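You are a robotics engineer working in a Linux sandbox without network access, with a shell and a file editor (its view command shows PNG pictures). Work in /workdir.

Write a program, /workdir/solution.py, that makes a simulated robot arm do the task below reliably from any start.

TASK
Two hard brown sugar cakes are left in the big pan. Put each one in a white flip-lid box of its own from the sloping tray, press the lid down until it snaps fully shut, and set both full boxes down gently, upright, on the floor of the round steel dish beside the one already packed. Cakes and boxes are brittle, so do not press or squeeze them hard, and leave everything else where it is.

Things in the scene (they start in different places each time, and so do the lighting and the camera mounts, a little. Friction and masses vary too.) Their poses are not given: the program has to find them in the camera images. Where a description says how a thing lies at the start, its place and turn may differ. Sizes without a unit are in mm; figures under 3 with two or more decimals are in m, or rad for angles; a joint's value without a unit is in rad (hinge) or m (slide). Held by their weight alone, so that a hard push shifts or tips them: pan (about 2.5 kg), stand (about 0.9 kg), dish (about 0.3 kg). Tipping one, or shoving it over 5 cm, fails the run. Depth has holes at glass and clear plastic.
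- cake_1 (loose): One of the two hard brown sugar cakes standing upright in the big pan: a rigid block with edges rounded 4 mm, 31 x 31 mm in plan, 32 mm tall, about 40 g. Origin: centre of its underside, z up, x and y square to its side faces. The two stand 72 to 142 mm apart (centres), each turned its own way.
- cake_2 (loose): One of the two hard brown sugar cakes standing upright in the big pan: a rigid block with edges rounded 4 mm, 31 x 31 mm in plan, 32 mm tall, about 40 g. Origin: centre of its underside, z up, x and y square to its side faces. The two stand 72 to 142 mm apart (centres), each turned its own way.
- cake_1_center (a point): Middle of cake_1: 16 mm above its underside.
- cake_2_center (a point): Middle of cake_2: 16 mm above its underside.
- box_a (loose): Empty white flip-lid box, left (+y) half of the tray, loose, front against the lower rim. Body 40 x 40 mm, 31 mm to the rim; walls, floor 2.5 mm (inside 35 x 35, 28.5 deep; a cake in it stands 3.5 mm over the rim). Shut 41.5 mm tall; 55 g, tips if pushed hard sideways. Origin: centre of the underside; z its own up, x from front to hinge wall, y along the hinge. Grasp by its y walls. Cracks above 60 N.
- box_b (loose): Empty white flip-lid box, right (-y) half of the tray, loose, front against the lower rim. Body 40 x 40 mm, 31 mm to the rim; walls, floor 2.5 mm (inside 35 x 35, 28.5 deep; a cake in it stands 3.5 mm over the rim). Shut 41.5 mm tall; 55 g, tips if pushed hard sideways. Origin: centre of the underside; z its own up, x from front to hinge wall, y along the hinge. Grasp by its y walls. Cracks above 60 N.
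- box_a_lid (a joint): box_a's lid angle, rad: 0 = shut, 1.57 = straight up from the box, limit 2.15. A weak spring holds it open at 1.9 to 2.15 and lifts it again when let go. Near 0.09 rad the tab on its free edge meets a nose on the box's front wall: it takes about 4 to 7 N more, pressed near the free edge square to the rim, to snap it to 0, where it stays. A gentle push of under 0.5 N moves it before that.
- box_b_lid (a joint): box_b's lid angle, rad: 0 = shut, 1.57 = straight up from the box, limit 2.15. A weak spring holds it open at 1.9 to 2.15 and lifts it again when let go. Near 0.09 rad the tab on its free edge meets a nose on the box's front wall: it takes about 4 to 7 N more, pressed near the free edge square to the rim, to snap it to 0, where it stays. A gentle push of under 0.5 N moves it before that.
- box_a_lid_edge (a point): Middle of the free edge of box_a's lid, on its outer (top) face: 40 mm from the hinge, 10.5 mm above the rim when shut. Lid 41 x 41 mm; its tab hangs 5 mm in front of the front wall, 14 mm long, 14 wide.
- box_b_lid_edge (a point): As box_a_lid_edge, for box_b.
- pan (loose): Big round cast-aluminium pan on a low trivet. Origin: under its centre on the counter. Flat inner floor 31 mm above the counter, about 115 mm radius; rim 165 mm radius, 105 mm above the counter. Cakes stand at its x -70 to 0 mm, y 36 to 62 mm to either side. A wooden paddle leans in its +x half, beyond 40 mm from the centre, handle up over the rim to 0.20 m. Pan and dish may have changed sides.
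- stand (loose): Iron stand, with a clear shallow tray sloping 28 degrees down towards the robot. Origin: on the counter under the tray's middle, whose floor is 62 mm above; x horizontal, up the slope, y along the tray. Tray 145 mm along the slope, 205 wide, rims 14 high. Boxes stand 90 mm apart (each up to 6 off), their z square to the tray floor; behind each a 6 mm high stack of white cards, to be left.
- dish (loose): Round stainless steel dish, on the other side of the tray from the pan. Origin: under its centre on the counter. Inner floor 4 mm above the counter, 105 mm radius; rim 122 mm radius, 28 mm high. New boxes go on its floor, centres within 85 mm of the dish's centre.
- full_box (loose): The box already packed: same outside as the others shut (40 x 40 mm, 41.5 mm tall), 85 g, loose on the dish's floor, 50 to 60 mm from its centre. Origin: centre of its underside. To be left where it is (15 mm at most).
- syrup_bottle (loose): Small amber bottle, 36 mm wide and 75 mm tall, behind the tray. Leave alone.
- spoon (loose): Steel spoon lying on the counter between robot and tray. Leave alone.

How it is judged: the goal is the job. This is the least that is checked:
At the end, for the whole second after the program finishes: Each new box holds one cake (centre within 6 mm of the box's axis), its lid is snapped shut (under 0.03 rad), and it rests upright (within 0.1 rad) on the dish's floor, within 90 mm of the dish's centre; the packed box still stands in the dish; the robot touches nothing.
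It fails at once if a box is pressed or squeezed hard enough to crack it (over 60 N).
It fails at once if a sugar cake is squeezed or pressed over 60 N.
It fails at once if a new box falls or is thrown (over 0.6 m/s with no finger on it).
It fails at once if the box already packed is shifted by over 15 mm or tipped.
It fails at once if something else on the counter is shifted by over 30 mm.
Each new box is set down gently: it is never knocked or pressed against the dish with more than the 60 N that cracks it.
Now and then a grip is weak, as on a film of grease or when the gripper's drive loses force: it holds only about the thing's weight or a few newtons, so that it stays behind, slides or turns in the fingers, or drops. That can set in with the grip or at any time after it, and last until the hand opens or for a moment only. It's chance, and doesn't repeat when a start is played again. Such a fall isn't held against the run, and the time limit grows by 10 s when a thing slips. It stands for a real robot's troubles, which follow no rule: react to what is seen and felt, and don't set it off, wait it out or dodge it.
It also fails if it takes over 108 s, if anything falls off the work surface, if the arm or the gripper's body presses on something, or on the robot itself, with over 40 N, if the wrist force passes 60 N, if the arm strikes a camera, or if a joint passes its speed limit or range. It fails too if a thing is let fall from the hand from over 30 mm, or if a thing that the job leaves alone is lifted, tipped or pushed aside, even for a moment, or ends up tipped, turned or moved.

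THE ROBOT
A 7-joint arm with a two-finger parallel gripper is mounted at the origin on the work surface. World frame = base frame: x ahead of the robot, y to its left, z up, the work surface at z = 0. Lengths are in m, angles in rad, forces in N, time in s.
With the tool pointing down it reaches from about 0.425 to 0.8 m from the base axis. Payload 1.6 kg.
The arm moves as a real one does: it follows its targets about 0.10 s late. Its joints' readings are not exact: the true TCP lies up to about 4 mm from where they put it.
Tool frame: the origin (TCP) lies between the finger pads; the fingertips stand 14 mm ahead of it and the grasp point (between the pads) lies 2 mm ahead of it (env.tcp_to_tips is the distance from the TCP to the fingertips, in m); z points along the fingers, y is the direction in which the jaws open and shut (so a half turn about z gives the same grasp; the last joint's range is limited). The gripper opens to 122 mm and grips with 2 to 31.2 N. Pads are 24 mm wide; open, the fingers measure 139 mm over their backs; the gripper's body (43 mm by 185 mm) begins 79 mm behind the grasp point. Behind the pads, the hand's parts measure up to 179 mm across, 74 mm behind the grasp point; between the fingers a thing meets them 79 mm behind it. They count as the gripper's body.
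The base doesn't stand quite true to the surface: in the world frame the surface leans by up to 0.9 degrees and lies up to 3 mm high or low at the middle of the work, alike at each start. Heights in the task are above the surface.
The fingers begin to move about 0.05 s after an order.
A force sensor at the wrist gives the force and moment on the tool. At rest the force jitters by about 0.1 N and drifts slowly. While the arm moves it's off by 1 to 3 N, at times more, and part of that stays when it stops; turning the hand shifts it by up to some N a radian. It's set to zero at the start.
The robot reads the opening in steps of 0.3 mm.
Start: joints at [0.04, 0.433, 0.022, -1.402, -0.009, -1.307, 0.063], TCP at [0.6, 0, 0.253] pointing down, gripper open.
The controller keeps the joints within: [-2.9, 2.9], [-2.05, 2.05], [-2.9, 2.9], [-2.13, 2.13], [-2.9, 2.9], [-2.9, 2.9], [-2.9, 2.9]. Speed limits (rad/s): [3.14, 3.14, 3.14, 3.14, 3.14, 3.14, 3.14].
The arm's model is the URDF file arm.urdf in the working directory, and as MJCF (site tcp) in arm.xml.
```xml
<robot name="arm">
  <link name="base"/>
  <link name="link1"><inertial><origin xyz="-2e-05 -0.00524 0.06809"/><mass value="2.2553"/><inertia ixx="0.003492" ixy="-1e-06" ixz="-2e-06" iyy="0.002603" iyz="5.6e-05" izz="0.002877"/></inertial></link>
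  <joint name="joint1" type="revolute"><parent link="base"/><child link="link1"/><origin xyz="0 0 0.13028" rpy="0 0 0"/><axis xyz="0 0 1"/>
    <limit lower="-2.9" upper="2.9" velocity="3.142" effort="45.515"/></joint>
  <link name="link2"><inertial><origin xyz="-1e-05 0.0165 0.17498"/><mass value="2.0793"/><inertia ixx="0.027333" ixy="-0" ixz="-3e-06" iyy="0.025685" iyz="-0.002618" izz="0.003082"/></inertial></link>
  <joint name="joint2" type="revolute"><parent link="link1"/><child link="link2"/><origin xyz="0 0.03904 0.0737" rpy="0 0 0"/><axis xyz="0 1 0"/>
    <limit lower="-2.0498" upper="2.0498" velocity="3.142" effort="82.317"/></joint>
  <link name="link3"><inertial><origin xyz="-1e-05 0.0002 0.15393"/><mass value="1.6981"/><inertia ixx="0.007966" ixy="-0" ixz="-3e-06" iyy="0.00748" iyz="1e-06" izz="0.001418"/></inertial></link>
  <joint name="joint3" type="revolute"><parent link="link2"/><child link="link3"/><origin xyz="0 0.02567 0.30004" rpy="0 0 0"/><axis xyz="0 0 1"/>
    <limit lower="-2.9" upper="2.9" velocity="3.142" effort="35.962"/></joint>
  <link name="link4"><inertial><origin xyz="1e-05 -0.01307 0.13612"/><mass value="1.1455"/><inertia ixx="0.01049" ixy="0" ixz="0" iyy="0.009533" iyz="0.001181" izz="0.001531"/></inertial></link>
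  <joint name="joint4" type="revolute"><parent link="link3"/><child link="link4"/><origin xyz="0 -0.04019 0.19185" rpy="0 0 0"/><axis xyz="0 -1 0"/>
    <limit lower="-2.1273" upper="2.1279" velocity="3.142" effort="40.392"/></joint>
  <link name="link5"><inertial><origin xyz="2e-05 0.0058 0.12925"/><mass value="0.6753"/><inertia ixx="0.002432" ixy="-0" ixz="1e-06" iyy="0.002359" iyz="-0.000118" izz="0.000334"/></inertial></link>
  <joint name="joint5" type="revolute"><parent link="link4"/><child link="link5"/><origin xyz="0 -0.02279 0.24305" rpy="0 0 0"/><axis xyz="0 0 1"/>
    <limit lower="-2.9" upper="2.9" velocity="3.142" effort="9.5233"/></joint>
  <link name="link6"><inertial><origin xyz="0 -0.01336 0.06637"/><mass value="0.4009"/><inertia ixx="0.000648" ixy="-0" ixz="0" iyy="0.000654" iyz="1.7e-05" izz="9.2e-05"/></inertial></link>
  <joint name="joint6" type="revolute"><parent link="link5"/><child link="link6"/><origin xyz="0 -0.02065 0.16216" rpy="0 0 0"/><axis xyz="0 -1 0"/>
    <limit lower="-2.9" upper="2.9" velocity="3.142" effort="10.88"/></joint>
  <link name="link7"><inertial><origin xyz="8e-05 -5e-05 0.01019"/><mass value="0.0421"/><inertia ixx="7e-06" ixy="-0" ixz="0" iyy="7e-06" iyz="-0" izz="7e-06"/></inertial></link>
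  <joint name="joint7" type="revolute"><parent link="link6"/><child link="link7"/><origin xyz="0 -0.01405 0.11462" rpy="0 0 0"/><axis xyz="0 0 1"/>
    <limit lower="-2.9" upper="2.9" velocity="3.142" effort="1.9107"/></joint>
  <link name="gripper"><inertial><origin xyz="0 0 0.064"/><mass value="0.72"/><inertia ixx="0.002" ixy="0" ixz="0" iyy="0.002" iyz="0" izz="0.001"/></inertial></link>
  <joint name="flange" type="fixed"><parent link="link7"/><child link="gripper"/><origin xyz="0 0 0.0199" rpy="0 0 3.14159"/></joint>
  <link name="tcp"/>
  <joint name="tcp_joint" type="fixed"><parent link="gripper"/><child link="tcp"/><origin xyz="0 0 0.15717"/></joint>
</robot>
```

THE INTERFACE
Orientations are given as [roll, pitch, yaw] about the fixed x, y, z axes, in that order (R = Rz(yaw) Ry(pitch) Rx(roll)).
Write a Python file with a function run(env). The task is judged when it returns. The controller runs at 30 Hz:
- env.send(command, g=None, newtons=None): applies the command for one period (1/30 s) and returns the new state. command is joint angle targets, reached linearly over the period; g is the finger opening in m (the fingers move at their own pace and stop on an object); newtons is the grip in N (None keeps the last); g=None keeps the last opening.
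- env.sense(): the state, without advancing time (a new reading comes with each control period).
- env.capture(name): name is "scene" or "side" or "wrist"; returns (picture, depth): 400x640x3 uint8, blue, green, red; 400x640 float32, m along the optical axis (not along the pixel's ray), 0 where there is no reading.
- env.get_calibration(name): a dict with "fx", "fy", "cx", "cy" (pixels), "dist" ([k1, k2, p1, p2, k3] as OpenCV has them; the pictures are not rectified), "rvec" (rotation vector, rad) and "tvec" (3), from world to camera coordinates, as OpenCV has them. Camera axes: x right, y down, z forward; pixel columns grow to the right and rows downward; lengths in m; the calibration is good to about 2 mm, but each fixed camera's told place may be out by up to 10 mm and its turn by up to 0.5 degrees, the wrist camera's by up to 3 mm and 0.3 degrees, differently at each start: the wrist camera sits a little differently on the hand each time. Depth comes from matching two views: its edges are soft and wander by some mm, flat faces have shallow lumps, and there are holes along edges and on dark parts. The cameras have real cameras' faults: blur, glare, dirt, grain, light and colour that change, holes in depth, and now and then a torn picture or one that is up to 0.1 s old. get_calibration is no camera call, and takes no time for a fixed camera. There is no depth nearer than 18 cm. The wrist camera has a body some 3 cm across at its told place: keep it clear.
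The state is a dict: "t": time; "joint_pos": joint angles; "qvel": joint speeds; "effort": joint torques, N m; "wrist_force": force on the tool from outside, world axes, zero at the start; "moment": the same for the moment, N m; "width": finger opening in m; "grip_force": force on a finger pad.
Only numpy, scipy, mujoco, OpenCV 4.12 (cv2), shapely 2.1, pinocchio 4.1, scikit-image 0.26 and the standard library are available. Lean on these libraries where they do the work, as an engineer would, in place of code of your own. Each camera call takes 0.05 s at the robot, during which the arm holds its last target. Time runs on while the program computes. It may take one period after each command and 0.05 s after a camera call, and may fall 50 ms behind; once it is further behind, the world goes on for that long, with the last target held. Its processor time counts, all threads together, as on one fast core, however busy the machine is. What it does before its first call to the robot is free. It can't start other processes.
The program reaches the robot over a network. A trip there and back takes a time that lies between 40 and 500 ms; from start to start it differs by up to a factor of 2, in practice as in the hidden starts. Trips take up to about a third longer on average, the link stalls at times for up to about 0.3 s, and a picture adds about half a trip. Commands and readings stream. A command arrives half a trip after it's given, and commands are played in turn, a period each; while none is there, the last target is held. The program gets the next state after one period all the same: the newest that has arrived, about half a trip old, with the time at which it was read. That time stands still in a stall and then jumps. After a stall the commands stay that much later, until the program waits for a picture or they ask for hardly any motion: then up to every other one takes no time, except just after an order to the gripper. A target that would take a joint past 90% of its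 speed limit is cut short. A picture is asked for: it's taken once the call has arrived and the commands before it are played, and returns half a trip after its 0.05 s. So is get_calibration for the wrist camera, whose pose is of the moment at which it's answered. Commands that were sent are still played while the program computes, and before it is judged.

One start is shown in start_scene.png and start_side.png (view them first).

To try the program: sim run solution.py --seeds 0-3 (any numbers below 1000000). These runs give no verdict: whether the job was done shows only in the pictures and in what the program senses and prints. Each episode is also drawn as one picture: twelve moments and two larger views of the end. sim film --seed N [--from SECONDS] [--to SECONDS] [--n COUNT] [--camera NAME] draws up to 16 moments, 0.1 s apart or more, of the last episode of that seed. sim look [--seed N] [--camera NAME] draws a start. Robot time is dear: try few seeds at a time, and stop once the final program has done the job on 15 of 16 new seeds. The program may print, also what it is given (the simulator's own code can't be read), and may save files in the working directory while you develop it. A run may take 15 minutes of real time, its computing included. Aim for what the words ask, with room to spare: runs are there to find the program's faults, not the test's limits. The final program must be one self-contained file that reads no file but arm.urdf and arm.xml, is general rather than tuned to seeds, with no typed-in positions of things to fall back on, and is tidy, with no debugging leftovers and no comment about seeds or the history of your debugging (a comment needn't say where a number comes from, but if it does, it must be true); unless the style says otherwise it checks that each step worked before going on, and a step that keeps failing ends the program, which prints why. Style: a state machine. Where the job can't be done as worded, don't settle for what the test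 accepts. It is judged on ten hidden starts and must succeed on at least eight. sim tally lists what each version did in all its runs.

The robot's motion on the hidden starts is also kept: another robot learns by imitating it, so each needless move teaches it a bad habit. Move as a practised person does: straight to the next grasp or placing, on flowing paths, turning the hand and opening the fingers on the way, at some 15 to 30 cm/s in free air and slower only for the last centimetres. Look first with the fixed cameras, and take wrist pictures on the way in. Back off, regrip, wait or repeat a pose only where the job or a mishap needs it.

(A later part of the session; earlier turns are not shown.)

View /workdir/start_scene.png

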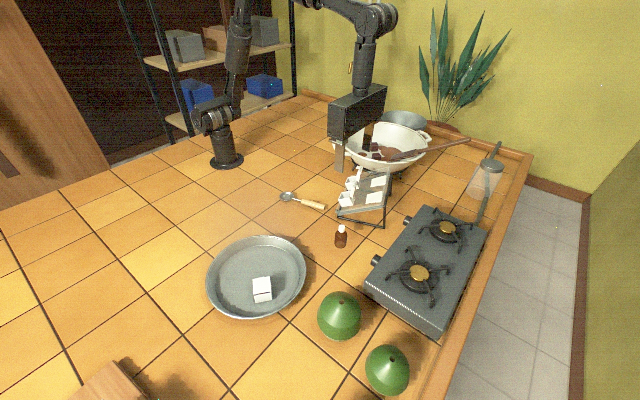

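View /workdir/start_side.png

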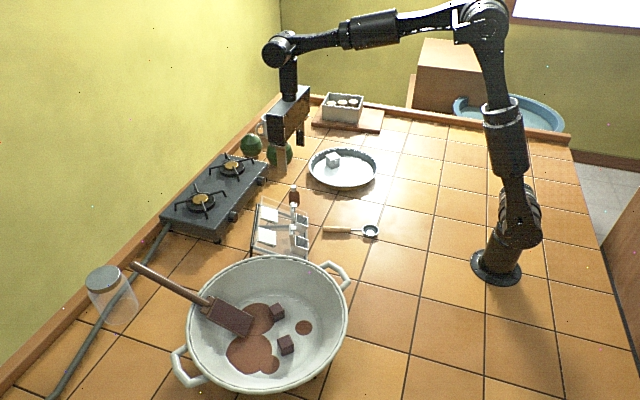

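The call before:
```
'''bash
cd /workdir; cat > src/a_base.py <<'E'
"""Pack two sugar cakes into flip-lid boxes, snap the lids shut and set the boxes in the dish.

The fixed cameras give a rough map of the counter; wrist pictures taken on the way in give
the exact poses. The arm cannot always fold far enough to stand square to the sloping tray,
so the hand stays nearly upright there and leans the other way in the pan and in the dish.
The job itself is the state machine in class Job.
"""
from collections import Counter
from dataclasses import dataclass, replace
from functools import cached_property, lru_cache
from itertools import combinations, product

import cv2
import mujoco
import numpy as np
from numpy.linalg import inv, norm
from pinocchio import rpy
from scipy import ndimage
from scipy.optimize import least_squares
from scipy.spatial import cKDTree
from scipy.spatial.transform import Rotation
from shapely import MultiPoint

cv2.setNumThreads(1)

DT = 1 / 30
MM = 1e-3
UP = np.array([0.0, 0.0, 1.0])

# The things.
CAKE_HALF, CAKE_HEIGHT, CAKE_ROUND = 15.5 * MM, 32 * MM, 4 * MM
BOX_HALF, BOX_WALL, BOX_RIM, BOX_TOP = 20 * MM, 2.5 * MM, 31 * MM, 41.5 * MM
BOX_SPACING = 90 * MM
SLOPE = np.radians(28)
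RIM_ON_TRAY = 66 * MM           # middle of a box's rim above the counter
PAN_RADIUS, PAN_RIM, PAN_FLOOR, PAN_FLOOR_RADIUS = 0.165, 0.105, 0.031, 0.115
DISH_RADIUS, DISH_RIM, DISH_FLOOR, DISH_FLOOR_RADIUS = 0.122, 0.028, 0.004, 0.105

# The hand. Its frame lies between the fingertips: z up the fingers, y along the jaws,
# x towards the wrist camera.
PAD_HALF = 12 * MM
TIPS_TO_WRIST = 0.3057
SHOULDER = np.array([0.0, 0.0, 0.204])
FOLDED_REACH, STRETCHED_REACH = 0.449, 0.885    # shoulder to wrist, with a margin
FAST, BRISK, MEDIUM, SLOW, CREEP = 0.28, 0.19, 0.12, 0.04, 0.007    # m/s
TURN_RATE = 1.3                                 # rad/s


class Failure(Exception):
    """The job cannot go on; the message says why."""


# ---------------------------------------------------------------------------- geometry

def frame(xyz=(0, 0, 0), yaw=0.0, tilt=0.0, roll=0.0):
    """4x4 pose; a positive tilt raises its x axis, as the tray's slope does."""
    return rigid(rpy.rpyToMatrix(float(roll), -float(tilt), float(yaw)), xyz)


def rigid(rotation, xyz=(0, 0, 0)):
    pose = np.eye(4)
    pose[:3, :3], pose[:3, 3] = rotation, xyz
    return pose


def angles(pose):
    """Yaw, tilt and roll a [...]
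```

    def distance(self, points):
        return cuboid_distance(points, -self.core, self.core) - self.rounding

    def edges(self, eye):
        start, end = self.ridges[:, 0], self.ridges[:, 1]
        outward = np.cross(start - eye, end - eye)
        outward *= (np.sign(outward @ eye) / norm(outward, axis=1))[:, None]
        on_outline = ((self.corners - eye) @ outward.T).max(0) < 1e-9
        offset, trim = self.rounding * outward, 0.06 * (end - start)
        return edge_samples(np.stack([start + offset + trim, end + offset - trim, outward], 1)[on_outline])

    def may_show(self, colours):
        """Which of the colours could be its own."""
        return np.ones(len(colours), bool)


class Cake(Block):
    def may_show(self, colours):
        blue, green, red = colours.T
        return (red > 1.1 * green) & (green - blue < 0.8 * (red - green))


class ShutBox(Block):
    """A shut box with what tells its sides apart: the tab in front, the dark slot at the hinge."""
    TAB = np.array([[-25, -7, 4.5], [-20, 7, 18.5]]) * MM
    SLOT = np.array([[19, -17, 10.3], [21, 17, 18.3]]) * MM

    def edges(self, eye):
        if eye[0] < 2 * BOX_HALF:
            return super().edges(eye)
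        slot = [([BOX_HALF, -0.016, z], [BOX_HALF, 0.016, z], UP) for z in self.SLOT[:, 2]]
        return np.vstack([super().edges(eye), edge_samples(slot)])

    def mismatch(self, view, pose):
        """How badly the view fits a tab and a slot where this pose puts them."""
        near = norm(view.points[:, :2] - pose[:2, 3], axis=1) < 0.07
        eye, brightness = view.eye_in(pose), view.colours[near].mean(1)
        rays = apply(inv(pose), view.points[near]) - eye
        ranges = norm(rays, axis=1)
        rays /= ranges[:, None]
        body, tab = cuboid_entry(eye, rays, -self.half, self.half), cuboid_entry(eye, rays, *self.TAB)
        on_body, on_tab = np.isfinite(body), tab < body
        with_tab, without = [np.minimum(np.abs(entry - ranges)[on_tab] / (5 * MM), 1).sum() for entry in (tab, body)]
        see_through = np.count_nonzero(ranges[on_tab] > tab[on_tab] + 8 * MM)
        in_slot = cuboid_distance(eye + rays[on_body] * body[on_body, None], *self.SLOT) < 0
        shade = brightness[on_body] / np.median(brightness[on_body])
        return with_tab - without + 0.3 * see_through + np.clip(3 * (shade[in_slot] - 0.55), -1, 1).sum()


class OpenBox(Shape):
    """The body of an open box, its origin under its floor. Its edges are those of its bright rim."""
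    INNER = BOX_HALF - BOX_WALL
    MOUTH, HINGE = BOX_RIM * UP, np.array([BOX_HALF, 0, BOX_RIM])
    LID_CREST = np.array([0.0235, 0, 0.050])    # from the mouth, in level axes, on the tray

    def distance(self, points):
        body = cuboid_distance(points, [-BOX_HALF, -BOX_HALF, 0], [BOX_HALF, BOX_HALF, BOX_RIM])
        hollow = cuboid_distance(points, [-self.INNER, -self.INNER, BOX_WALL], [self.INNER, self.INNER, 1])
        return np.maximum(body, -hollow)

    def edges(self, eye):
        segments = []
        for (half, out, nose), side in product(((BOX_HALF, 1, 0.009), (self.INNER, -1, 0.001)), (1, -1)):
            segments += [([-0.016, side * half, BOX_RIM], [0.012, side * half, BOX_RIM], [0, side * out, 0]),
                         ([-half, side * 0.016, BOX_RIM], [-half, side * nose, BOX_RIM], [-out, 0, 0])]
        return edge_samples(segments, MM)

    def contrast(self, step):
        return np.maximum(-1.7 * step[..., 0], 0)   # white stands out most in blue


class Fingers(Shape):
    """The two fingers, in the hand frame."""
    THICKNESS, PAD, TAPER, LENGTH = 8 * MM, 2.5 * MM, 0.023, 0.09

    def __init__(self, opening):
        self.inner, self.outer = opening / 2, opening / 2 + self.THICKNESS

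    def distance(self, points):
        folded = np.stack([points[..., 0], np.abs(points[..., 1]), points[..., 2]], -1)
        return cuboid_distance(folded, [-PAD_HALF, self.inner, 0], [PAD_HALF, self.outer, self.LENGTH])

    def edges(self, eye):
        segments = []
        for out in np.array([[0, 1, 0], [0, -1, 0]]):
            back, seam = [[PAD_HALF, 0, 0] + y * out for y in (self.outer, self.inner + self.PAD)]
            tip = (seam + 0.5 * MM * out, back - 0.5 * MM * out, -UP)
            segments += [(back + MM * UP, back + 0.035 * (UP + self.TAPER * out), out),
                         (seam + 0.005 * UP, seam + 0.020 * UP, -out), tip, tip]
        return edge_samples(segments, 0.6 * MM)

    def hide(self, eye, points):
        """Which of the points, seen from the eye, overlap a finger."""
        sight = points[:, None] + np.linspace(-0.25, 0.4, 40)[:, None] * (eye - points)[:, None]
        return self.distance(sight).min(1) < 1.2 * MM


CAKE = Cake(CAKE_HALF, CAKE_HEIGHT, CAKE_ROUND)
BOX_BLOCK, SHUT_BOX, OPEN_BOX = Block(BOX_HALF, BOX_TOP), ShutBox(BOX_HALF, BOX_TOP), OpenBox()


# ---------------------------------------------------------------------------- exact poses

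LEVEL_SPREAD = np.array([0.01, 0.01, 0.01, 0.2])
FREE_SPREAD = np.array([0.01, 0.01, 0.01, 0.2, 0.2, 0.2])


def about(pose):
    """Poses near the given one: shifted, and turned about its parent's axes."""
    return lambda x, y, z, *turn: frame(pose[:3, 3] + [x, y, z], *turn) @ rigid(pose[:3, :3])


def edges_in_view(view, shape, pose, hidden=None):
    """A shape's edge points in its own frame, their pixels and outward normals in the picture."""
    points, along, outward = shape.edges(view.eye_in(pose)).transpose(1, 0, 2)
    pixels, ahead, beside = view.project(apply(pose, [points, points + MM * along, points + MM * outward]))
    normals = (ahead - pixels) @ [[0, 1], [-1, 0]]
    normals *= (np.sign(((beside - pixels) * normals).sum(1)) / norm(normals, axis=1))[:, None]
    keep = ((pixels > 3) & (pixels < [636, 396])).all(1)
    if hidden:
        keep &= ~hidden(view.pose[:3, 3], apply(pose, points))
    return points[keep], pixels[keep], normals[keep]


def colour_step(view, pixels, normals):
    """Change of colour along the normals, at each of a 2D array of pixels."""
    at, normals = pixels.astype(np.float32), normals.astype(np.float32)
    return sum(cv2.remap(slope, at, None, cv2.INTER_LINEAR) * normals[..., [axis]]
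               for axis, slope in enumerate(view.slopes))


def slide_onto_edges(view, shape, poses, reach, hidden=None):
    """The pose whose edges are clearest once slid by up to reach = (columns, rows) in the picture."""
    shifts = np.mgrid[-reach[0]:reach[0] + 1:1.5, -reach[1]:reach[1] + 1:1.5].reshape(2, -1).T
    best, best_score = poses[0], 0.0
    for pose in poses:
        _, pixels, normals = edges_in_view(view, shape, pose, hidden)
        if len(pixels) < 20:
            continue
        scores = shape.edge_strength(colour_step(view, pixels[::2] + shifts[:, None], normals[::2])).mean(1)
        if scores.max() > best_score:
            pixel = apply(inv(view.pose), pose[:3, 3])[2] / view.lens[0]
            best, best_score = shifted(pose, view.pose[:3, :2] @ shifts[scores.argmax()] * pixel), scores.max()
    return best


def fit_pose(view, shape, place, spread, reaches, cloud=None, hidden=None, glare=1.5):
    """Fit pose = place(*parameters) to the picture's edges and to a cloud of depth points.

    `spread` says how far each parameter is expected to lie from zero, `reaches` within how many
    pixels edges are sought in each round, and `glare` by how many pixels bright areas may bleed
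    into dark ones. Returns the pose and the share of the shape's edges that the picture confirms.
    """
    fit, support = np.zeros(len(spread) + 1), 0.0
    for reach in reaches:
        points, pixels, normals = edges_in_view(view, shape, place(*fit[1:] * spread), hidden)
        if len(points) < 10:
            break
        offsets = np.arange(-reach, reach + 0.1, 0.25)
        step = colour_step(view, pixels + offsets[:, None, None] * normals, normals)
        strength = shape.edge_strength(step)
        peak = strength.argmax(0)
        weight = strength.max(0) * (peak > 0) * (peak < len(offsets) - 1)
        found = pixels + offsets[peak, None] * normals
        bleed = glare * np.tanh(step[peak, np.arange(len(peak))].mean(1) / 10)

        def misses(trial):
            seen = view.project(apply(place(*trial[1:] * spread), points))
            return ((seen - found) * normals).sum(1) - trial[0] * bleed

        def residuals(trial):
            parts = [trial, misses(trial) * weight]
            if cloud is not None:
                local = apply(inv(place(*trial[1:] * spread)), cloud)
                parts.append(0.7 * np.tanh(shape.distance(local) / (2 * MM)))
            return np.concatenate(parts)

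        fit = least_squares(residuals, fit, loss="soft_l1", max_nfev=10, ftol=2e-3).x
        support = np.mean((np.abs(misses(fit)) < 1.5) & (weight > 0.2))
    return place(*fit[1:] * spread), support


def surface_points(view, shape, pose):
    near = view.points[np.abs(view.points - pose[:3, 3]).max(1) < 0.05]
    return thinned(near[np.abs(shape.distance(apply(inv(pose), near))) < 3.5 * MM], 450)


def block_under_top(points, block, guess, band, slack):
    """Rough pose of the block whose square top lies within `band` of the guess's top plane, or None."""
    local = apply(inv(guess), points) - block.half[2] * UP
    local = local[(norm(local[:, :2], axis=1) < 0.06) & (np.abs(local[:, 2]) < band)]
    cells = tuple(np.round(local[:, :2] / MM).astype(int).T + 62)
    covered = np.zeros((125, 125), np.uint8)
    covered[cells] = 1
    covered = cv2.morphologyEx(covered, cv2.MORPH_CLOSE, np.ones((3, 3)))
    labels, count = ndimage.label(cv2.morphologyEx(covered, cv2.MORPH_OPEN, np.ones((7, 7))))
    tops = []
    for label in range(1, count + 1):
        patch = np.argwhere(labels == label).astype(np.float32)
        centre, sides, turn = cv2.minAreaRect(patch)
        if np.abs(np.array(sides) * MM - block.width).max() < slack and len(patch) > 0.75 * np.prod(sides):
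            height = np.median(local[labels[cells] == label, 2])
            tops.append(frame([*(np.array(centre) - 62) * MM, height], np.radians(turn)))
    return guess @ min(tops, key=lambda top: norm(top[:2, 3])) if tops else None


def locate_block(view, block, guess):
    """Pose of a block near the guess that rests on the same plane; None if there is none."""
    pose = block_under_top(view.points, block, guess, 8 * MM, 9 * MM)
    if pose is None:
        return None
    pose, support = fit_pose(view, block, about(pose), LEVEL_SPREAD, (6, 3.5), surface_points(view, block, pose))
    return turned_like(pose, guess) if support > 0.3 else None


def search_block(view, block, near, known=()):
    """Pose of a block lying anyhow near a place, other than at the known places; None if there is none."""
    keep = view.solid & block.may_show(view.colours) & (view.points[:, 2] > 0.018)
    keep &= norm(view.points[:, :2] - near[:2], axis=1) < 0.13
    points = view.points[keep]
    if len(points) < 100:
        return None
    tree, found = cKDTree(points), []
    seeds = points[np.unique(np.round(points / 0.011), axis=0, return_index=True)[1]]
    for seed in seeds[np.argsort(norm(seeds[:, :2] - near[:2], axis=1))][:250]:
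        patch = points[tree.query_ball_point(seed, 8 * MM)]
        if len(patch) < 60 or any(norm(pose[:3, 3] - seed) < 0.035 for pose in found):
            continue
        spreads, axes = np.linalg.eigh(np.cov(patch.T))
        normal = axes[:, 0] * np.sign(axes[2, 0])
        if normal[2] < 0.55 or spreads[0] > MM ** 2:
            continue
        guess = rigid(swing(UP, normal), patch.mean(0) - block.half[2] * normal)
        pose = block_under_top(points[tree.query_ball_point(seed, 0.06)], block, guess, 3.5 * MM, 6 * MM)
        if pose is not None:
            pose, support = fit_pose(view, block, about(pose), FREE_SPREAD, (6, 3.5),
                                     surface_points(view, block, pose))
            if support > 0.45:
                found.append(pose)
    found = [pose for pose in found if all(norm(pose[:2, 3] - place[:2]) > 0.025 for place in known)]
    return min(found, key=lambda pose: norm(pose[:2, 3] - near[:2]), default=None)


def right_way_round(view, pose):
    """The true pose of a shut box that was found as a plain block."""
    return min((pose @ turn for turn in CUBE_TURNS), key=lambda same: SHUT_BOX.mismatch(view, same))


def upright_at(box, point):
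    """A level frame at a point of a box on the tray, with x up the slope."""
    return frame(apply(box, point), angles(box)[0])


def locate_open_box(view, guess):
    """Pose of the open box near the guess; None if there is none."""
    upright = upright_at(guess, OpenBox.MOUTH)
    local = apply(inv(upright), view.points)
    crest = local[cuboid_distance(local, [-0.015, -0.04, 0.040], [0.05, 0.04, 0.066]) < 0]
    if len(crest) < 100:
        return None
    pose = shifted(guess, upright[:3, :3] @ (np.median(crest, axis=0) - OpenBox.LID_CREST))
    turned = [about(pose)(0, 0, 0, turn) for turn in np.radians(np.arange(-10, 11, 2.5))]
    pose = slide_onto_edges(view, OPEN_BOX, turned, (12, 21))
    for _ in range(2):
        pose, support = fit_pose(view, OPEN_BOX, about(pose), LEVEL_SPREAD, (3.5,),
                                 surface_points(view, OPEN_BOX, pose))
    return pose if support > 0.4 else None


def locate_held(view, camera, opening, block, expected):
    """Pose in the hand of a gripped block, and whether it has slipped from where it was expected."""
    own, hidden = replace(view, pose=camera), Fingers(opening).hide

    def fit(start, spread, reaches):
        return fit_pose(own, block, lambda x, y, z, tilt: about(start)(x, y, z, 0, tilt),
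                        np.array(spread), reaches, hidden=hidden)

    pose, support = fit(expected, [2 * MM, 0.5 * MM, 0.3 * MM, 0.02], (12, 4, 3))
    if support > 0.5 and norm((pose - expected)[:3, 3]) < 3.5 * MM and angle_between(pose, expected) < 0.07:
        return pose, False
    trials = [about(expected)(0, 0, drop, 0, tilt)
              for drop, tilt in product(np.arange(-15, 6, 5) * MM, np.arange(-0.7, 0.71, 0.1))]
    moved, support = fit(slide_onto_edges(own, block, trials, (0, 45), hidden), [4 * MM, 0.5 * MM, 4 * MM, 0.1], (4, 3))
    return (moved if support > 0.6 else expected), True


def calibrate_camera(view, camera, opening):
    """The wrist camera's pose in the hand, corrected by where it sees the fingers."""
    own, fingers = replace(view, pose=camera), Fingers(opening)
    start = slide_onto_edges(own, fingers, [frame(rise * UP) for rise in np.arange(-3, 4) * MM], (18, 18))
    pose, support = fit_pose(own, fingers, about(start), np.full(3, 3 * MM), (3, 2), glare=0.5)
    return inv(pose) @ camera if support > 0.6 and norm(pose[:3, 3]) < 7 * MM else camera


def points_over(view, box, low, high):
    """The points, in the box's frame, that lie over a rectangle of its floor."""
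    local = apply(inv(box), view.points)
    return local[cuboid_distance(local, [*low, -0.005], [*high, 0.075]) < 0]
E
cat > src/e_job.py <<'E'


# ---------------------------------------------------------------------------- grasps

TRAY_TILT = np.radians(12)      # the hand's tilt at the tray where the reach allows it
CAKE_GRIP, BOX_GRIP = 12.0, 15.0
CAKE_OPENING, BOX_OPENING = 0.050, 0.058
BODY_POINTS = np.array(         # the undersides of the gripper's body and of the wrist camera
    [*product((-0.022, 0.022), np.linspace(-0.093, 0.093, 13), [0.086]),
     *product((0.05, 0.086), (-0.04, -0.022, -0.004), [0.134])])
SHANK_POINTS = np.array([*product((-PAD_HALF, PAD_HALF), (-0.038, 0.038), (0.03, 0.055))])
TIP_POINTS = np.array([*product((-0.02, 0, 0.02), (-0.034, -0.017, 0, 0.017, 0.034), [0])])


@dataclass
class Grasp:
    hand: np.ndarray
    thing: np.ndarray
    opening: float
    cost: float = 0.0


def reaches_into(box, tilt):
    return in_reach(box @ frame([-0.012, 0, 0.020], tilt=tilt - SLOPE))


def tray_tilt(box):
    """The hand's tilt for work in this box: as near to its axis as the elbow allows."""
    for tilt in np.arange(TRAY_TILT, -0.3, -0.01):
        if reaches_into(box, tilt):
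            return tilt
    raise Failure("a box is out of reach")


def on_cake(cake, lean):
    """The hand on the top 10 mm of the cake, so that the rest can enter a box."""
    return cake @ frame([-0.004 * np.sin(lean), 0, CAKE_HEIGHT / 2 - 0.010], tilt=-lean)


def on_box(box, lean, depth):
    """The hand on a shut box, its fingertips `depth` beyond a point just above the box's middle."""
    return box @ frame([0, 0, 0.007 * np.cos(lean)], tilt=-lean) @ frame(-depth * UP)


def squared_up(held):
    """A block's pose in the hand once the pads have centred it and lie flat on its faces."""
    axis = held[:3, np.abs(held[1, :3]).argmax()]
    return rigid(swing(axis, [0, np.sign(axis[1]), 0]) @ held[:3, :3], held[:3, 3] * [1, 0, 1])


def fingertip_corners(hand):
    return apply(hand, [[-PAD_HALF, 0, 0], [PAD_HALF, 0, 0]])


def twist(hand):
    """How far the hand is turned from its easiest heading at that place."""
    return abs(angles(hand)[0] - bearing(hand[:3, 3]) / 2)


def choose_grasp(grasps, block, view, height_map):
    """The cheapest of the grasps on a block that leaves the fingers and the gripper's body room."""
    others = view.points[view.solid & (norm(view.points - grasps[0].thing[:3, 3], axis=1) < 0.1)]
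    others = others[block.distance(apply(inv(grasps[0].thing), others)) > 6.5 * MM][::2]
    best, best_cost = None, np.inf
    for grasp in sorted(grasps, key=lambda grasp: grasp.cost):
        cost = grasp.cost + twist(grasp.hand)
        if cost >= best_cost or not comfortable(grasp.hand):
            continue
        headroom = height_map.clearance(apply(grasp.hand, BODY_POINTS))
        if headroom < -2 * MM:
            continue
        gaps = Fingers(grasp.opening).distance(apply(inv(grasp.hand), others))
        gap = np.sort(np.r_[gaps, np.ones(4)])[3]
        cost += 150 * max(0, 0.010 - headroom) + 600 * max(0, 0.005 - gap)
        if gap > MM and cost < best_cost:
            best, best_cost = grasp, cost
    return best


# ---------------------------------------------------------------------------- the job

class Job:
    """The state machine. Each state acts, checks the result and returns the next state.

    survey, then for each box: next_box > find_cake > grasp_cake > carry_cake > insert_cake >
    check_cake > shut_lid > check_lid > grasp_box > carry_box > set_box_down (> check_box).
    Mishaps lead to return_cake, seek_cake and seek_box.
    """
    ATTEMPTS = dict(survey=3, next_box=1, find_cake=4, grasp_cake=5, carry_cake=6, insert_cake=5,
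                    check_cake=4, shut_lid=3, check_lid=6, grasp_box=6, carry_box=6, set_box_down=4,
                    check_box=4, return_cake=3, seek_cake=4, seek_box=5)

    def __init__(self, env):
        self.arm = Arm(env)
        self.visits = Counter()
        self.map = self.pan = self.dish = None
        self.cakes, self.boxes, self.spots = [], [], []     # still to do
        self.in_dish = []                                   # places of the boxes in the dish
        self.cake = self.box = self.spot = self.tilt = None
        self.grasp = self.held = self.seat = self.lost_at = None
        self.slipped = False
        self.way_out = []                                   # vias that begin the next journey

    def run(self):
        state = self.survey
        while state:
            self.visits[state.__name__] += 1
            if self.visits[state.__name__] > self.ATTEMPTS[state.__name__]:
                raise Failure(f"step {state.__name__} keeps failing")
            state = state()

    def mishap(self, what, state):
        print(f"{self.arm.state['t']:.1f} s: {what}")
        return state

    # ------------------------------------------------------------------------ shared moves

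    def travel(self, goal, opening=None, load=None, until=None):
        """Go to the goal in one arc that keeps the hand and its load above what stands between."""
        first, self.way_out = self.way_out, []
        start, goal = first[-1].pose if first else self.arm.target, lean_into_reach(goal)
        points = np.vstack([BODY_POINTS, TIP_POINTS, *([apply(self.held, 1.3 * load.corners)] if load else [])])
        ends = np.array([np.r_[pose[:3, 3], angles(pose)] for pose in (start, goal)])

        def between(share, height):
            row = ends[0] + share * (ends[1] - ends[0])
            return frame([*row[:2], height], *row[3:])

        lowest = [(share, 0.02 - self.map.clearance(apply(between(share, 0), points)))
                  for share in np.linspace(0, 1, 41)]
        hull = MultiPoint([(0, -1), (0, start[2, 3]), *lowest, (1, goal[2, 3]), (1, -1)]).convex_hull
        arc = np.array(sorted(corner for corner in set(hull.exterior.coords) if corner[1] > -1))
        vias = [Via(lean_into_reach(between(share, np.interp(share, *arc.T))), FAST, opening if share > 0.2 else None)
                for share in np.union1d(arc[:, 0], np.linspace(0, 1, 6))]
        return self.arm.move(*first, *vias, Via(goal), ease=0.75, until=until)

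    def take(self, block, grip):
        """Carry out self.grasp; returns whether the block is now between the fingers."""
        arm, hand = self.arm, self.grasp.hand
        arm.move(Via(hand @ frame(0.033 * UP), BRISK, self.grasp.opening), Via(hand @ frame(0.007 * UP), MEDIUM),
                 Via(hand, SLOW), ease=0.4)
        gripped = arm.close_on(block.width, grip)
        self.held = squared_up(inv(arm.hand) @ self.grasp.thing)
        self.lost_at = hand[:3, 3]
        if gripped:
            self.way_out = [Via(lean_into_reach(shifted(hand, 0.015 * (UP + self.support_normal()))), BRISK)]
        else:
            self.let_go(self.grasp.opening)
        return gripped

    def support_normal(self):
        return turned_like(self.grasp.thing, np.eye(4))[:3, 2]

    def let_go(self, opening):
        self.arm.release(opening)
        self.way_out = [Via(lean_into_reach(self.arm.target @ frame(0.045 * UP)), BRISK)]

    def empty_handed(self, block):
        return self.arm.width < block.width - 4 * MM

    def carry(self, block, goal):
        """Carry the held block to the goal; returns whether it arrived in the hand.

        A grip that is felt to fade while the block is still at its place is given up there.
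        """
        arm, origin = self.arm, self.grasp.hand

        def trouble():
            self.lost_at = arm.hand[:3, 3]
            fading = arm.state["grip_force"] < 0.4 * arm.grip and norm((arm.target - origin)[:3, 3]) < 0.025
            return fading or self.empty_handed(block)

        if not self.travel(goal, load=block, until=trouble):
            return True
        if not self.empty_handed(block):
            arm.move(Via(origin, MEDIUM), until=lambda: self.empty_handed(block))
            self.let_go(self.grasp.opening)
        return False

    def lower_onto(self, hand, doubt):
        """Lower the load until it is felt to rest, within `doubt` of the given hand pose."""
        arm = self.arm
        unloaded = arm.force

        def resting():
            near = arm.hand[2, 3] < hand[2, 3] + doubt + 3 * MM
            return (arm.force - unloaded)[2] > (2.5 if near else 6)

        return arm.move(Via(shifted(hand, (doubt + 6 * MM) * UP), MEDIUM), Via(shifted(hand, doubt * UP), 0.025),
                        Via(shifted(hand, -4 * MM * UP), CREEP), ease=0.3, until=resting) or arm.hold(0.4, resting)

    def look_down_on(self, place, opening, height=0.12):
        """A wrist picture from straight above a place."""
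        self.travel(frame(place, bearing(place) / 2) @ frame([-0.015, 0.01, height]), opening)
        return self.arm.look()

    def seek(self, block, opening, known, first_try):
        """Look for a block that was lost; returns the wrist view and its pose or None."""
        place = self.lost_at
        if first_try and norm(place - self.grasp.hand[:3, 3]) < 0.06:
            place = self.grasp.hand[:3, 3]
        else:
            self.travel(rigid(self.arm.target[:3, :3], [*self.arm.target[:2, 3], 0.2]), opening)
            seen = self.map.find_newcomer(self.arm.fixed_views(), place, known)
            place = np.r_[place[:2], RIM_ON_TRAY] if seen is None else seen
        view = self.look_down_on(place, opening)
        return view, search_block(view, block, place, known)

    def at_lid(self, x, z):
        """The hand at a level offset from the hinge of the box on the tray."""
        return lean_into_reach(upright_at(self.box, OpenBox.HINGE) @ frame([x, 0, z], tilt=self.tilt))

    def suits_box(self, lean):
        """Whether a cake gripped at this lean can be put into the box."""
        return min(self.tilt, 0) - 0.05 < SLOPE - lean < self.tilt + 0.03

    def plan_cake_grasp(self, view, cake):
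        best_lean = SLOPE - self.tilt
        grasps = [Grasp(on_cake(same, lean), same, opening,
                        5 * abs(lean - best_lean) + 5 * (not self.suits_box(lean)) + 50 * (CAKE_OPENING - opening))
                  for same in (cake @ turn for turn in CUBE_TURNS) if same[2, 2] > 0.55
                  for lean in (best_lean, 0.0, 0.25, 0.5, 0.75, -0.25, -0.5, -0.75)
                  for opening in (CAKE_OPENING, 0.040)]
        self.grasp = choose_grasp(grasps, CAKE, view, self.map)
        if self.grasp is None:
            raise Failure("the cake lies where the hand cannot get at it")
        return self.grasp_cake

    def plan_box_grasp(self, view, box):
        """Regrasp a stray box: by its y walls if possible, and so that it can be stood upright."""
        grasps = [Grasp(on_box(box @ frame(yaw=quarter * np.pi / 2), lean, 0.010), box, opening,
                        abs(lean) + 10 * (abs(lean) > 0.9) + 3 * (quarter % 2) + 50 * (BOX_OPENING - opening))
                  for quarter in range(4) for lean in np.radians(np.arange(-180, 180, 7.5))
                  for opening in (BOX_OPENING, 0.052)]
        self.grasp = choose_grasp(grasps, BOX_BLOCK, view, self.map)
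        if self.grasp is None:
            raise Failure("the box lies where the hand cannot get at it")
        return self.grasp_box

    def plan_seat(self):
        """Where the held box is to rest: upright, or on its side if it is held upside down."""
        options = []
        for turn in CUBE_TURNS:
            for yaw in np.radians(np.arange(0, 90, 15)):
                seat = self.map.level(self.spot + BOX_TOP / 2 * UP, bearing(self.spot) / 2 + yaw) @ turn
                hand = seat @ inv(self.held)
                if comfortable(hand):
                    body, shanks = [self.map.clearance(apply(hand, part)) for part in (BODY_POINTS, SHANK_POINTS)]
                    cost = twist(hand) + 150 * max(0, 0.02 - body) + 50 * max(0, -shanks) - 20 * turn[2, 2]
                    if body > 0:
                        options.append((cost, seat))
        if not options:
            raise Failure("the hand cannot reach the dish's floor")
        return min(options, key=lambda option: option[0])[1]

    def judge_box(self, view, box):
        """Go on if the box stands upright on the dish's floor, else pick it up again."""
        if box[2, 2] > 0.995 and norm(box[:2, 3] - self.dish) < 0.075 and box[2, 3] < BOX_TOP:
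            return self.box_done(box[:3, 3])
        return self.plan_box_grasp(view, box)

    def box_done(self, place):
        self.in_dish.append(place[:2])
        self.map.revise(place, 0.035, low=DISH_FLOOR + BOX_TOP)
        if not self.boxes:
            print("Both boxes are packed, shut and standing in the dish.")
            return None
        return self.next_box

    # ------------------------------------------------------------------------ states

    def survey(self):
        self.map = HeightMap(self.arm.fixed_views())
        self.pan = self.map.find_vessel(PAN_RADIUS, PAN_RIM, PAN_FLOOR, PAN_FLOOR_RADIUS)
        self.dish = self.map.find_vessel(DISH_RADIUS, DISH_RIM, DISH_FLOOR, DISH_FLOOR_RADIUS)
        if self.pan is None or self.dish is None:
            return self.mishap("the pan or the dish is not to be seen", self.survey)
        cakes = self.map.find_blocks(self.pan, 0.105, PAN_FLOOR + CAKE_HEIGHT, CAKE_HALF, 2)
        packed = self.map.find_blocks(self.dish, 0.08, DISH_FLOOR + BOX_TOP, BOX_HALF, 1)
        boxes = self.map.find_open_boxes(self.pan, self.dish)
        if len(cakes) < 2 or not packed or not boxes:
            return self.mishap("a cake or a box is not to be seen", self.survey)
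        # The box nearer the dish goes first, and furthest, so that no box is carried over another.
        self.cakes = [self.map.level([*xy, PAN_FLOOR + CAKE_HEIGHT / 2], bearing(xy) / 2)
                      for xy in sorted(cakes, key=lambda xy: norm(xy - self.dish))]
        self.boxes = sorted(boxes, key=lambda box: norm(box[:2, 3] - self.dish))
        free_side = frame([*self.dish, DISH_FLOOR], bearing(self.dish - packed[0]))
        self.spots = sorted(apply(free_side, [[0.026, 0.042, 0], [0.026, -0.042, 0]]),
                            key=lambda spot: -norm(spot[:2] - self.pan))
        self.in_dish = packed
        return self.next_box

    def next_box(self):
        self.visits.clear()
        self.cake, self.box, planned = self.cakes.pop(0), self.boxes.pop(0), self.spots.pop(0)
        self.tilt = tray_tilt(self.box)
        floor = self.map.xy[self.map.within(self.dish, 0.06)]
        room = norm(floor[:, None] - self.in_dish, axis=2).min(1).clip(0, 0.08)
        self.spot = np.r_[floor[np.argmax(room - 0.1 * norm(floor - planned[:2], axis=1))], DISH_FLOOR]
        return self.find_cake

    def find_cake(self):
        arm = self.arm
        self.travel(on_cake(self.cake, SLOPE - self.tilt) @ frame([-0.005, 0, 0.105]), CAKE_OPENING)
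        view = arm.look()
        camera = calibrate_camera(view, arm.camera, arm.width)
        view, arm.camera = replace(view, pose=view.pose @ inv(arm.camera) @ camera), camera
        cake = locate_block(view, CAKE, self.cake)
        if cake is None:
            cake = search_block(view, CAKE, self.cake[:3, 3], [other[:3, 3] for other in self.cakes])
        if cake is None:
            return self.mishap("the cake is not where it was seen", self.find_cake)
        self.cake = cake
        return self.plan_cake_grasp(view, cake)

    def grasp_cake(self):
        if not self.take(CAKE, CAKE_GRIP):
            return self.mishap("the fingers missed the cake", self.seek_cake)
        return self.carry_cake

    def carry_cake(self):
        arm, lean = self.arm, angles(self.held)[1]
        if not self.suits_box(lean):
            return self.mishap("this grip cannot put the cake in the box", self.return_cake)
        if not self.carry(CAKE, upright_at(self.box, OpenBox.MOUTH) @ frame([-0.05, 0, 0.11], tilt=SLOPE - lean)):
            return self.mishap("the grip on the cake gave way", self.seek_cake)
        view = arm.look()
        if self.empty_handed(CAKE):
            return self.mishap("the cake dropped", self.seek_cake)
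        self.held, slipped = locate_held(view, arm.camera, arm.width, CAKE, self.held)
        if slipped:
            return self.mishap("the cake has moved in the fingers", self.return_cake)
        box = locate_open_box(view, self.box)
        if box is None:
            return self.mishap("the open box is not where it was seen", self.carry_cake)
        self.box = box
        return self.insert_cake

    def insert_cake(self):
        """Slide the cake in along the box's axis until the fingertips are just clear of the rim."""
        arm, axis = self.arm, self.box[:3, 2]
        hand = inv(self.held)
        hand = self.box @ shifted(hand, (BOX_RIM + 2 * MM - fingertip_corners(hand)[:, 2].min()) * UP)
        unloaded = arm.force

        def foot(pose):
            return apply(inv(self.box) @ pose @ self.held, -CAKE_HEIGHT / 2 * UP) - OpenBox.MOUTH

        def over_rim(height):
            return shifted(hand, (height - foot(hand)[2]) * axis)

        def lined_up():
            return np.abs(foot(arm.hand)[:2]).max() < 1.1 * MM

        def stopped():
            return (arm.force - unloaded) @ axis > 5 or self.empty_handed(CAKE)

        arm.base_rate = np.copysign(0.025, arm.heading[arm.BASE])
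        arm.move(Via(over_rim(0.03), BRISK), Via(over_rim(0.012), 0.08), Via(hand, SLOW), ease=0.4,
                 until=lambda: stopped() or (1.5 * MM < foot(arm.target)[2] < 5 * MM and not lined_up()))
        for _ in range(2):
            if stopped() and not self.empty_handed(CAKE) and foot(arm.hand)[2] > -8 * MM:
                arm.move(Via(over_rim(3 * MM), 0.08), ease=0.2)
                arm.hold(0.5, lambda: arm.at_rest(0.02))
            if foot(arm.target)[2] > 0 and not stopped():
                arm.hold(1.0, lined_up)
                arm.move(Via(hand, SLOW), ease=0.25, until=stopped)
            arm.hold(0.6, lambda: stopped() or foot(arm.hand)[2] < -8 * MM)
        arm.base_rate = None
        if foot(arm.hand)[2] > -8 * MM and not self.empty_handed(CAKE):
            arm.move(Via(over_rim(0.04), MEDIUM), ease=0.2)
            again = self.carry_cake if self.visits["insert_cake"] % 2 else self.return_cake
            return self.mishap("the cake caught on the rim", again)
        arm.release(0.046)
        return self.check_cake

    def check_cake(self):
        self.arm.move(Via(self.at_lid(-0.032, 0.055), BRISK))
        top = points_over(self.arm.look(0.03), self.box, (-0.012, -0.011), (0.004, 0.011))[:, 2]
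        if len(top) < 50:
            return self.mishap("the inside of the box is not to be seen", self.check_cake)
        if np.abs(np.percentile(top, [20, 80]) - BOX_WALL - CAKE_HEIGHT).max() > 6 * MM:
            self.lost_at = self.box[:3, 3]
            return self.mishap("the cake is not seated in the box", self.seek_cake)
        return self.shut_lid

    def shut_lid(self):
        """With shut fingers, reach over the lid, sweep it down and press near its free edge."""
        arm, axis = self.arm, self.box[:3, 2]
        press = self.at_lid(-0.047, -0.008)
        press = shifted(press, apply(self.box, [-0.013, 0, BOX_TOP]) - fingertip_corners(press)[1])
        unloaded, enough = arm.force, 5 + 4 * self.visits["shut_lid"]
        arm.move(Via(self.at_lid(-0.028, 0.059), BRISK), Via(self.at_lid(0.0, 0.066), BRISK, 0.015),
                 Via(self.at_lid(0.036, 0.060), BRISK, 0.0), Via(self.at_lid(0.040, 0.030), BRISK),
                 Via(self.at_lid(-0.018, 0.029), MEDIUM), Via(self.at_lid(-0.042, 0.018), MEDIUM),
                 Via(shifted(press, 7 * MM * axis), 0.07), Via(shifted(press, -MM * axis), 0.025),
                 Via(shifted(press, -8 * MM * axis), CREEP),
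                 ease=0.3, until=lambda: norm(arm.force - unloaded) > enough)
        self.way_out = [Via(shifted(arm.target, 0.012 * axis), MEDIUM)]
        return self.check_lid

    def check_lid(self):
        first, self.way_out = self.way_out, []
        self.arm.move(*first, Via(self.at_lid(-0.034, 0.042), BRISK, BOX_OPENING), ease=0.25)
        view = self.arm.look(0.02)
        box = locate_block(view, BOX_BLOCK, self.box @ frame(BOX_TOP / 2 * UP))
        if box is None:
            return self.mishap("the lid has not stayed shut", self.shut_lid)
        lid = points_over(view, box, (-0.016, -0.016), (0.016, 0.016))
        if -np.polyfit(lid[:, 0], lid[:, 2], 1)[0] > 0.055:
            return self.mishap("the lid is ajar", self.shut_lid)
        self.map.revise(apply(box, [0.02, 0, 0]), 0.05, high=RIM_ON_TRAY)
        self.grasp = Grasp(on_box(box, SLOPE - self.tilt, 0.014), box, BOX_OPENING)
        return self.grasp_box

    def grasp_box(self):
        if not self.take(BOX_BLOCK, BOX_GRIP):
            return self.mishap("the fingers missed the box", self.seek_box)
        return self.carry_box

    def carry_box(self):
        arm = self.arm
        self.seat = self.plan_seat()
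        if not self.carry(BOX_BLOCK, shifted(self.seat @ inv(self.held), 0.05 * UP)):
            return self.mishap("the grip on the box gave way", self.seek_box)
        view = arm.look(0.02)
        if self.empty_handed(BOX_BLOCK):
            return self.mishap("the box dropped", self.seek_box)
        floor = view.points[norm(view.points[:, :2] - self.dish, axis=1) < 0.085]
        heights = apply(inv(self.map.level(self.spot)), floor)[:, 2]
        heights = heights[np.abs(heights) < 0.012]
        rise = np.median(heights) * UP if len(heights) > 200 else 0 * UP
        self.spot, self.seat = self.spot + rise, shifted(self.seat, rise)
        self.held, self.slipped = locate_held(view, arm.camera, arm.width, SHUT_BOX, self.held)
        if self.slipped:
            self.seat = self.plan_seat()
            self.travel(shifted(self.seat @ inv(self.held), 0.04 * UP), load=BOX_BLOCK)
            arm.hold(1.0, lambda: arm.at_rest(0.02))
            return self.mishap("the box has moved in the fingers", self.set_box_down)
        return self.set_box_down

    def set_box_down(self):
        hand = self.seat @ inv(self.held)
        felt = self.lower_onto(hand, 12 * MM if self.slipped else 2 * MM)
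        as_planned = (felt and not self.slipped and not self.empty_handed(BOX_BLOCK)
                      and abs((self.arm.hand - hand)[2, 3]) < 3 * MM)
        self.let_go(BOX_OPENING)
        return self.box_done(self.spot) if as_planned and self.boxes and self.seat[2, 2] > 0.9 else self.check_box

    def check_box(self):
        self.travel(self.arm.target @ frame([0, 0, 0.11]))
        view = self.arm.look(0.03)
        box = search_block(view, BOX_BLOCK, self.spot, self.in_dish)
        if box is None:
            self.lost_at = self.spot
            return self.mishap("the box is not where it was set down", self.seek_box)
        undisturbed = norm((box - self.seat)[:3, 3]) < 8 * MM and not self.slipped
        return self.judge_box(view, turned_like(box, self.seat) if undisturbed else right_way_round(view, box))

    def return_cake(self):
        """Put a badly held cake back in the pan, to take it afresh."""
        seat = turned_like(self.cake, frame(yaw=bearing(self.cake[:3, 3]) / 2))
        hands = [seat @ frame(yaw=quarter * np.pi / 2) @ inv(self.held) for quarter in (0, 1, -1)]
        hand = max(hands, key=lambda hand: comfortable(hand) + min(self.map.clearance(apply(hand, BODY_POINTS)), 0.01))
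        if self.carry(CAKE, shifted(hand, 0.05 * UP)):
            self.arm.hold(1.0, lambda: self.arm.at_rest(0.02))
            self.lower_onto(hand, 8 * MM)
            self.grasp, self.lost_at = Grasp(hand, seat, 0.042), hand[:3, 3]
            self.let_go(self.grasp.opening)
        return self.seek_cake

    def seek_cake(self):
        known = [other[:3, 3] for other in self.cakes] + self.in_dish
        view, cake = self.seek(CAKE, CAKE_OPENING, known, self.visits["seek_cake"] <= self.visits["grasp_cake"])
        if cake is None:
            return self.mishap("the lost cake is not to be seen", self.seek_cake)
        if norm(cake[:3, 3] - apply(self.box, (BOX_WALL + CAKE_HEIGHT / 2) * UP)) < 0.012:
            return self.check_cake
        return self.plan_cake_grasp(view, cake)

    def seek_box(self):
        view, box = self.seek(BOX_BLOCK, BOX_OPENING, self.in_dish, self.visits["seek_box"] <= self.visits["grasp_box"])
        if box is None:
            return self.mishap("the lost box is not to be seen", self.seek_box)
        return self.judge_box(view, right_way_round(view, box))


def run(env):
    try:
        Job(env).run()
    except Failure as failure:
        print(f"Stopped: {failure}.")
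E
cat > t13.py <<'E'
exec(open('u.py').read())
ims=[]
for s in sys.argv[1:]:
  D=load(s)
  for n in N(D,'find_cake'):
    v=pic(D,n);a=locate_block(v,CAKE,n[3]['cake']);t=time.process_time();b=search_block(v,CAKE,n[3]['cake'][:3,3]);print(s,'cake',a is not None,None if b is None else ps(inv(a)@turned_like(b,a)),round(time.process_time()-t,2))
  for n in N(D,'carry_cake'):
    try:v=pic(D,n)
    except: continue
    b=locate_open_box(v,n[3]['box']);u=upright_at(b,OpenBox.MOUTH);l=apply(inv(u),v.points);c=np.median(l[cuboid_distance(l,[-.015,-.04,.04],[.05,.04,.066])<0],0)
    cl=surface_points(v,OPEN_BOX,b);dp=least_squares(lambda x:OPEN_BOX.distance(apply(inv(b),cl)-x*MM)/MM,np.zeros(3),loss='cauchy').x
    h,sl=locate_held(v,n[4],v.st['width'],CAKE,n[3]['held']);print(s,'open crest',c*1e3,'depth-only',dp,'held',(h-n[3]['held'])[:3,3]*1e3,sl);ims.append(overlay(v,[(OPEN_BOX,b)],130,3))
  for n in N(D,'carry_box'):
    v=pic(D,n);h,sl=locate_held(v,n[4],v.st['width'],SHUT_BOX,n[3]['held']);print(s,'heldbox',ps(inv(n[3]['held'])@h),sl)
  for n in N(D,'shut_lid')+N(D,'finish'):
    v=pic(D,n);g=n[3]['seat'] if n[0]=='finish' else n[3]['box']@frame(BOX_TOP/2*UP);t=time.process_time();b=search_block(v,BOX_BLOCK,g[:3,3])
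    if b is None: print('NONE');continue
    l=points_over(v,rigid(g[:3,:3],b[:3,3]),(-.016,-.016),(.016,.016))
    print(s,n[0],ps(inv(g)@right_way_round(v,b)),np.sort([SHUT_BOX.mismatch(v,b@T) for T in CUBE_TURNS])[:3],'slope %.3f'%np.polyfit(l[:,0],l[:,2],1)[0],round(time.process_time()-t,2))
tile(ims[:8],4,'a.png')
E
python t13.py 0 6 7 8 9 5 3
```

View /workdir/pics/a.png

```text
0 cake True [-0.09 -0.12  0.11] [ 0.52  1.79 -1.82] 0.51
0 open crest [23.68  0.18 49.87] depth-only [-0.18  0.32  0.29] held [-2.11 -0.14  3.32] True
6 cake True [ 0.05 -0.01  0.03] [-0.06  0.33 -1.18] 0.32
6 open crest [19.36 -0.06 47.89] depth-only [-2.68  0.27  0.56] held [-1.26  0.21 -0.11] False
7 cake True [ 0.05  0.31 -0.04] [-0.64  0.29  2.63] 0.86
7 open crest [24.28  0.51 50.02] depth-only [ 0.06 -0.01 -0.  ] held [-0.21  0.45  0.03] False
8 cake True [0.04 0.11 0.11] [-0.92  2.25  2.55] 0.2
8 cake True [ 0.03 -0.08  0.08] [ 0.37  2.07 -0.56] 0.26
8 open crest [23.54  0.24 50.  ] depth-only [-0.47  0.69  0.31] held [-0.65  0.1  -0.  ] False
8 open crest [23.54  0.49 49.66] depth-only [-0.61  0.96  0.21] held [-0.4   0.27  0.02] False
8 heldbox [-0.24 -0.04  0.2 ] [ 0.   -0.09  0.  ] False
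8 heldbox [-0.24 -0.04  0.01] [ 0.   -0.44  0.  ] False
8 shut_lid [-1.49  0.42 -1.23] [-89.83  -0.65  90.36] [-0.07  0.    0.  ] slope -0.125 0.23
8 shut_lid [-0.52  0.65 -0.19] [90.27  0.64 89.4 ] [-5.2   0.    0.46] slope -0.132 0.21
8 finish [ 0.86 -0.57  1.48] [ -90.13   -0.05 -179.72] [ 9.67 15.4  18.86] slope -0.012 0.56
9 cake True [ 0.53 -0.26 -0.18] [ 0.71  4.18 -1.86] 0.23
9 open crest [23.64 -0.99 50.15] depth-only [-0.2  -0.25  0.36] held [-1.05  0.01  0.  ] False
5 cake True [0.09 0.03 0.01] [-0.05  0.52  0.84] 0.24
5 cake True [-0.12 -0.02 -0.07] [ 1.01  2.17 -1.6 ] 0.54
5 open crest [23.34 -0.25 49.96] depth-only [0.02 0.51 0.31] held [-0.74  0.08 -0.01] False
5 open crest [23.84 -0.28 49.91] depth-only [ 0.01 -0.07  0.35] held [-0.63  0.12 -0.02] False
5 heldbox [-1.46  0.65  0.44] [ 0.    0.48 -0.  ] False
5 heldbox [-0.02  0.25  0.04] [ 0.    2.63 -0.  ] False
5 shut_lid [-0.27  0.02 -0.11] [ 0.27 -0.11  0.43] [-175.18  -11.54   -2.8 ] slope -0.105 0.25
5 shut_lid [-0.34 -0.82 -0.43] [ 0.18 -0.07 -0.01] [-197.34   -5.88   -0.48] slope -0.079 0.21
5 finish [1.34 0.27 0.44] [0.24 0.25 0.27] [-51.04 -35.16 -13.19] slope 0.007 0.4
3 cake True [ 0.17  0.09 -0.07] [-0.14  2.6  -0.91] 0.26
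3 cake True [ 0.1  -0.03 -0.07] [-0.46  1.03 -0.1 ] 0.31
3 open crest [23.94 -0.05 50.05] depth-only [-0.19  0.23  0.2 ] held [-0.19  0.44  0.03] False
3 open crest [24.23 -0.03 49.96] depth-only [0.01 0.45 0.14] held [-0.9   0.21 -0.02] False
3 heldbox [-0.77  0.41 -0.16] [ 0.   -0.24  0.  ] False
3 heldbox [-0.28  0.09  0.12] [ 0.   -0.69  0.  ] False
3 shut_lid [-0.57 -0.1  -0.74] [-0.16 -0.42  0.89] [-26.2   -2.53   0.  ] slope -0.137 0.29
3 shut_lid [-0.56 -0.   -0.23] [0.27 0.14 0.31] [-76.1  -3.9   0. ] slope -0.143 0.22
3 finish [ 1.43 -0.13  1.06] [1.13 0.27 0.51] [-18.16   1.     6.09] slope -0.035 0.59
```

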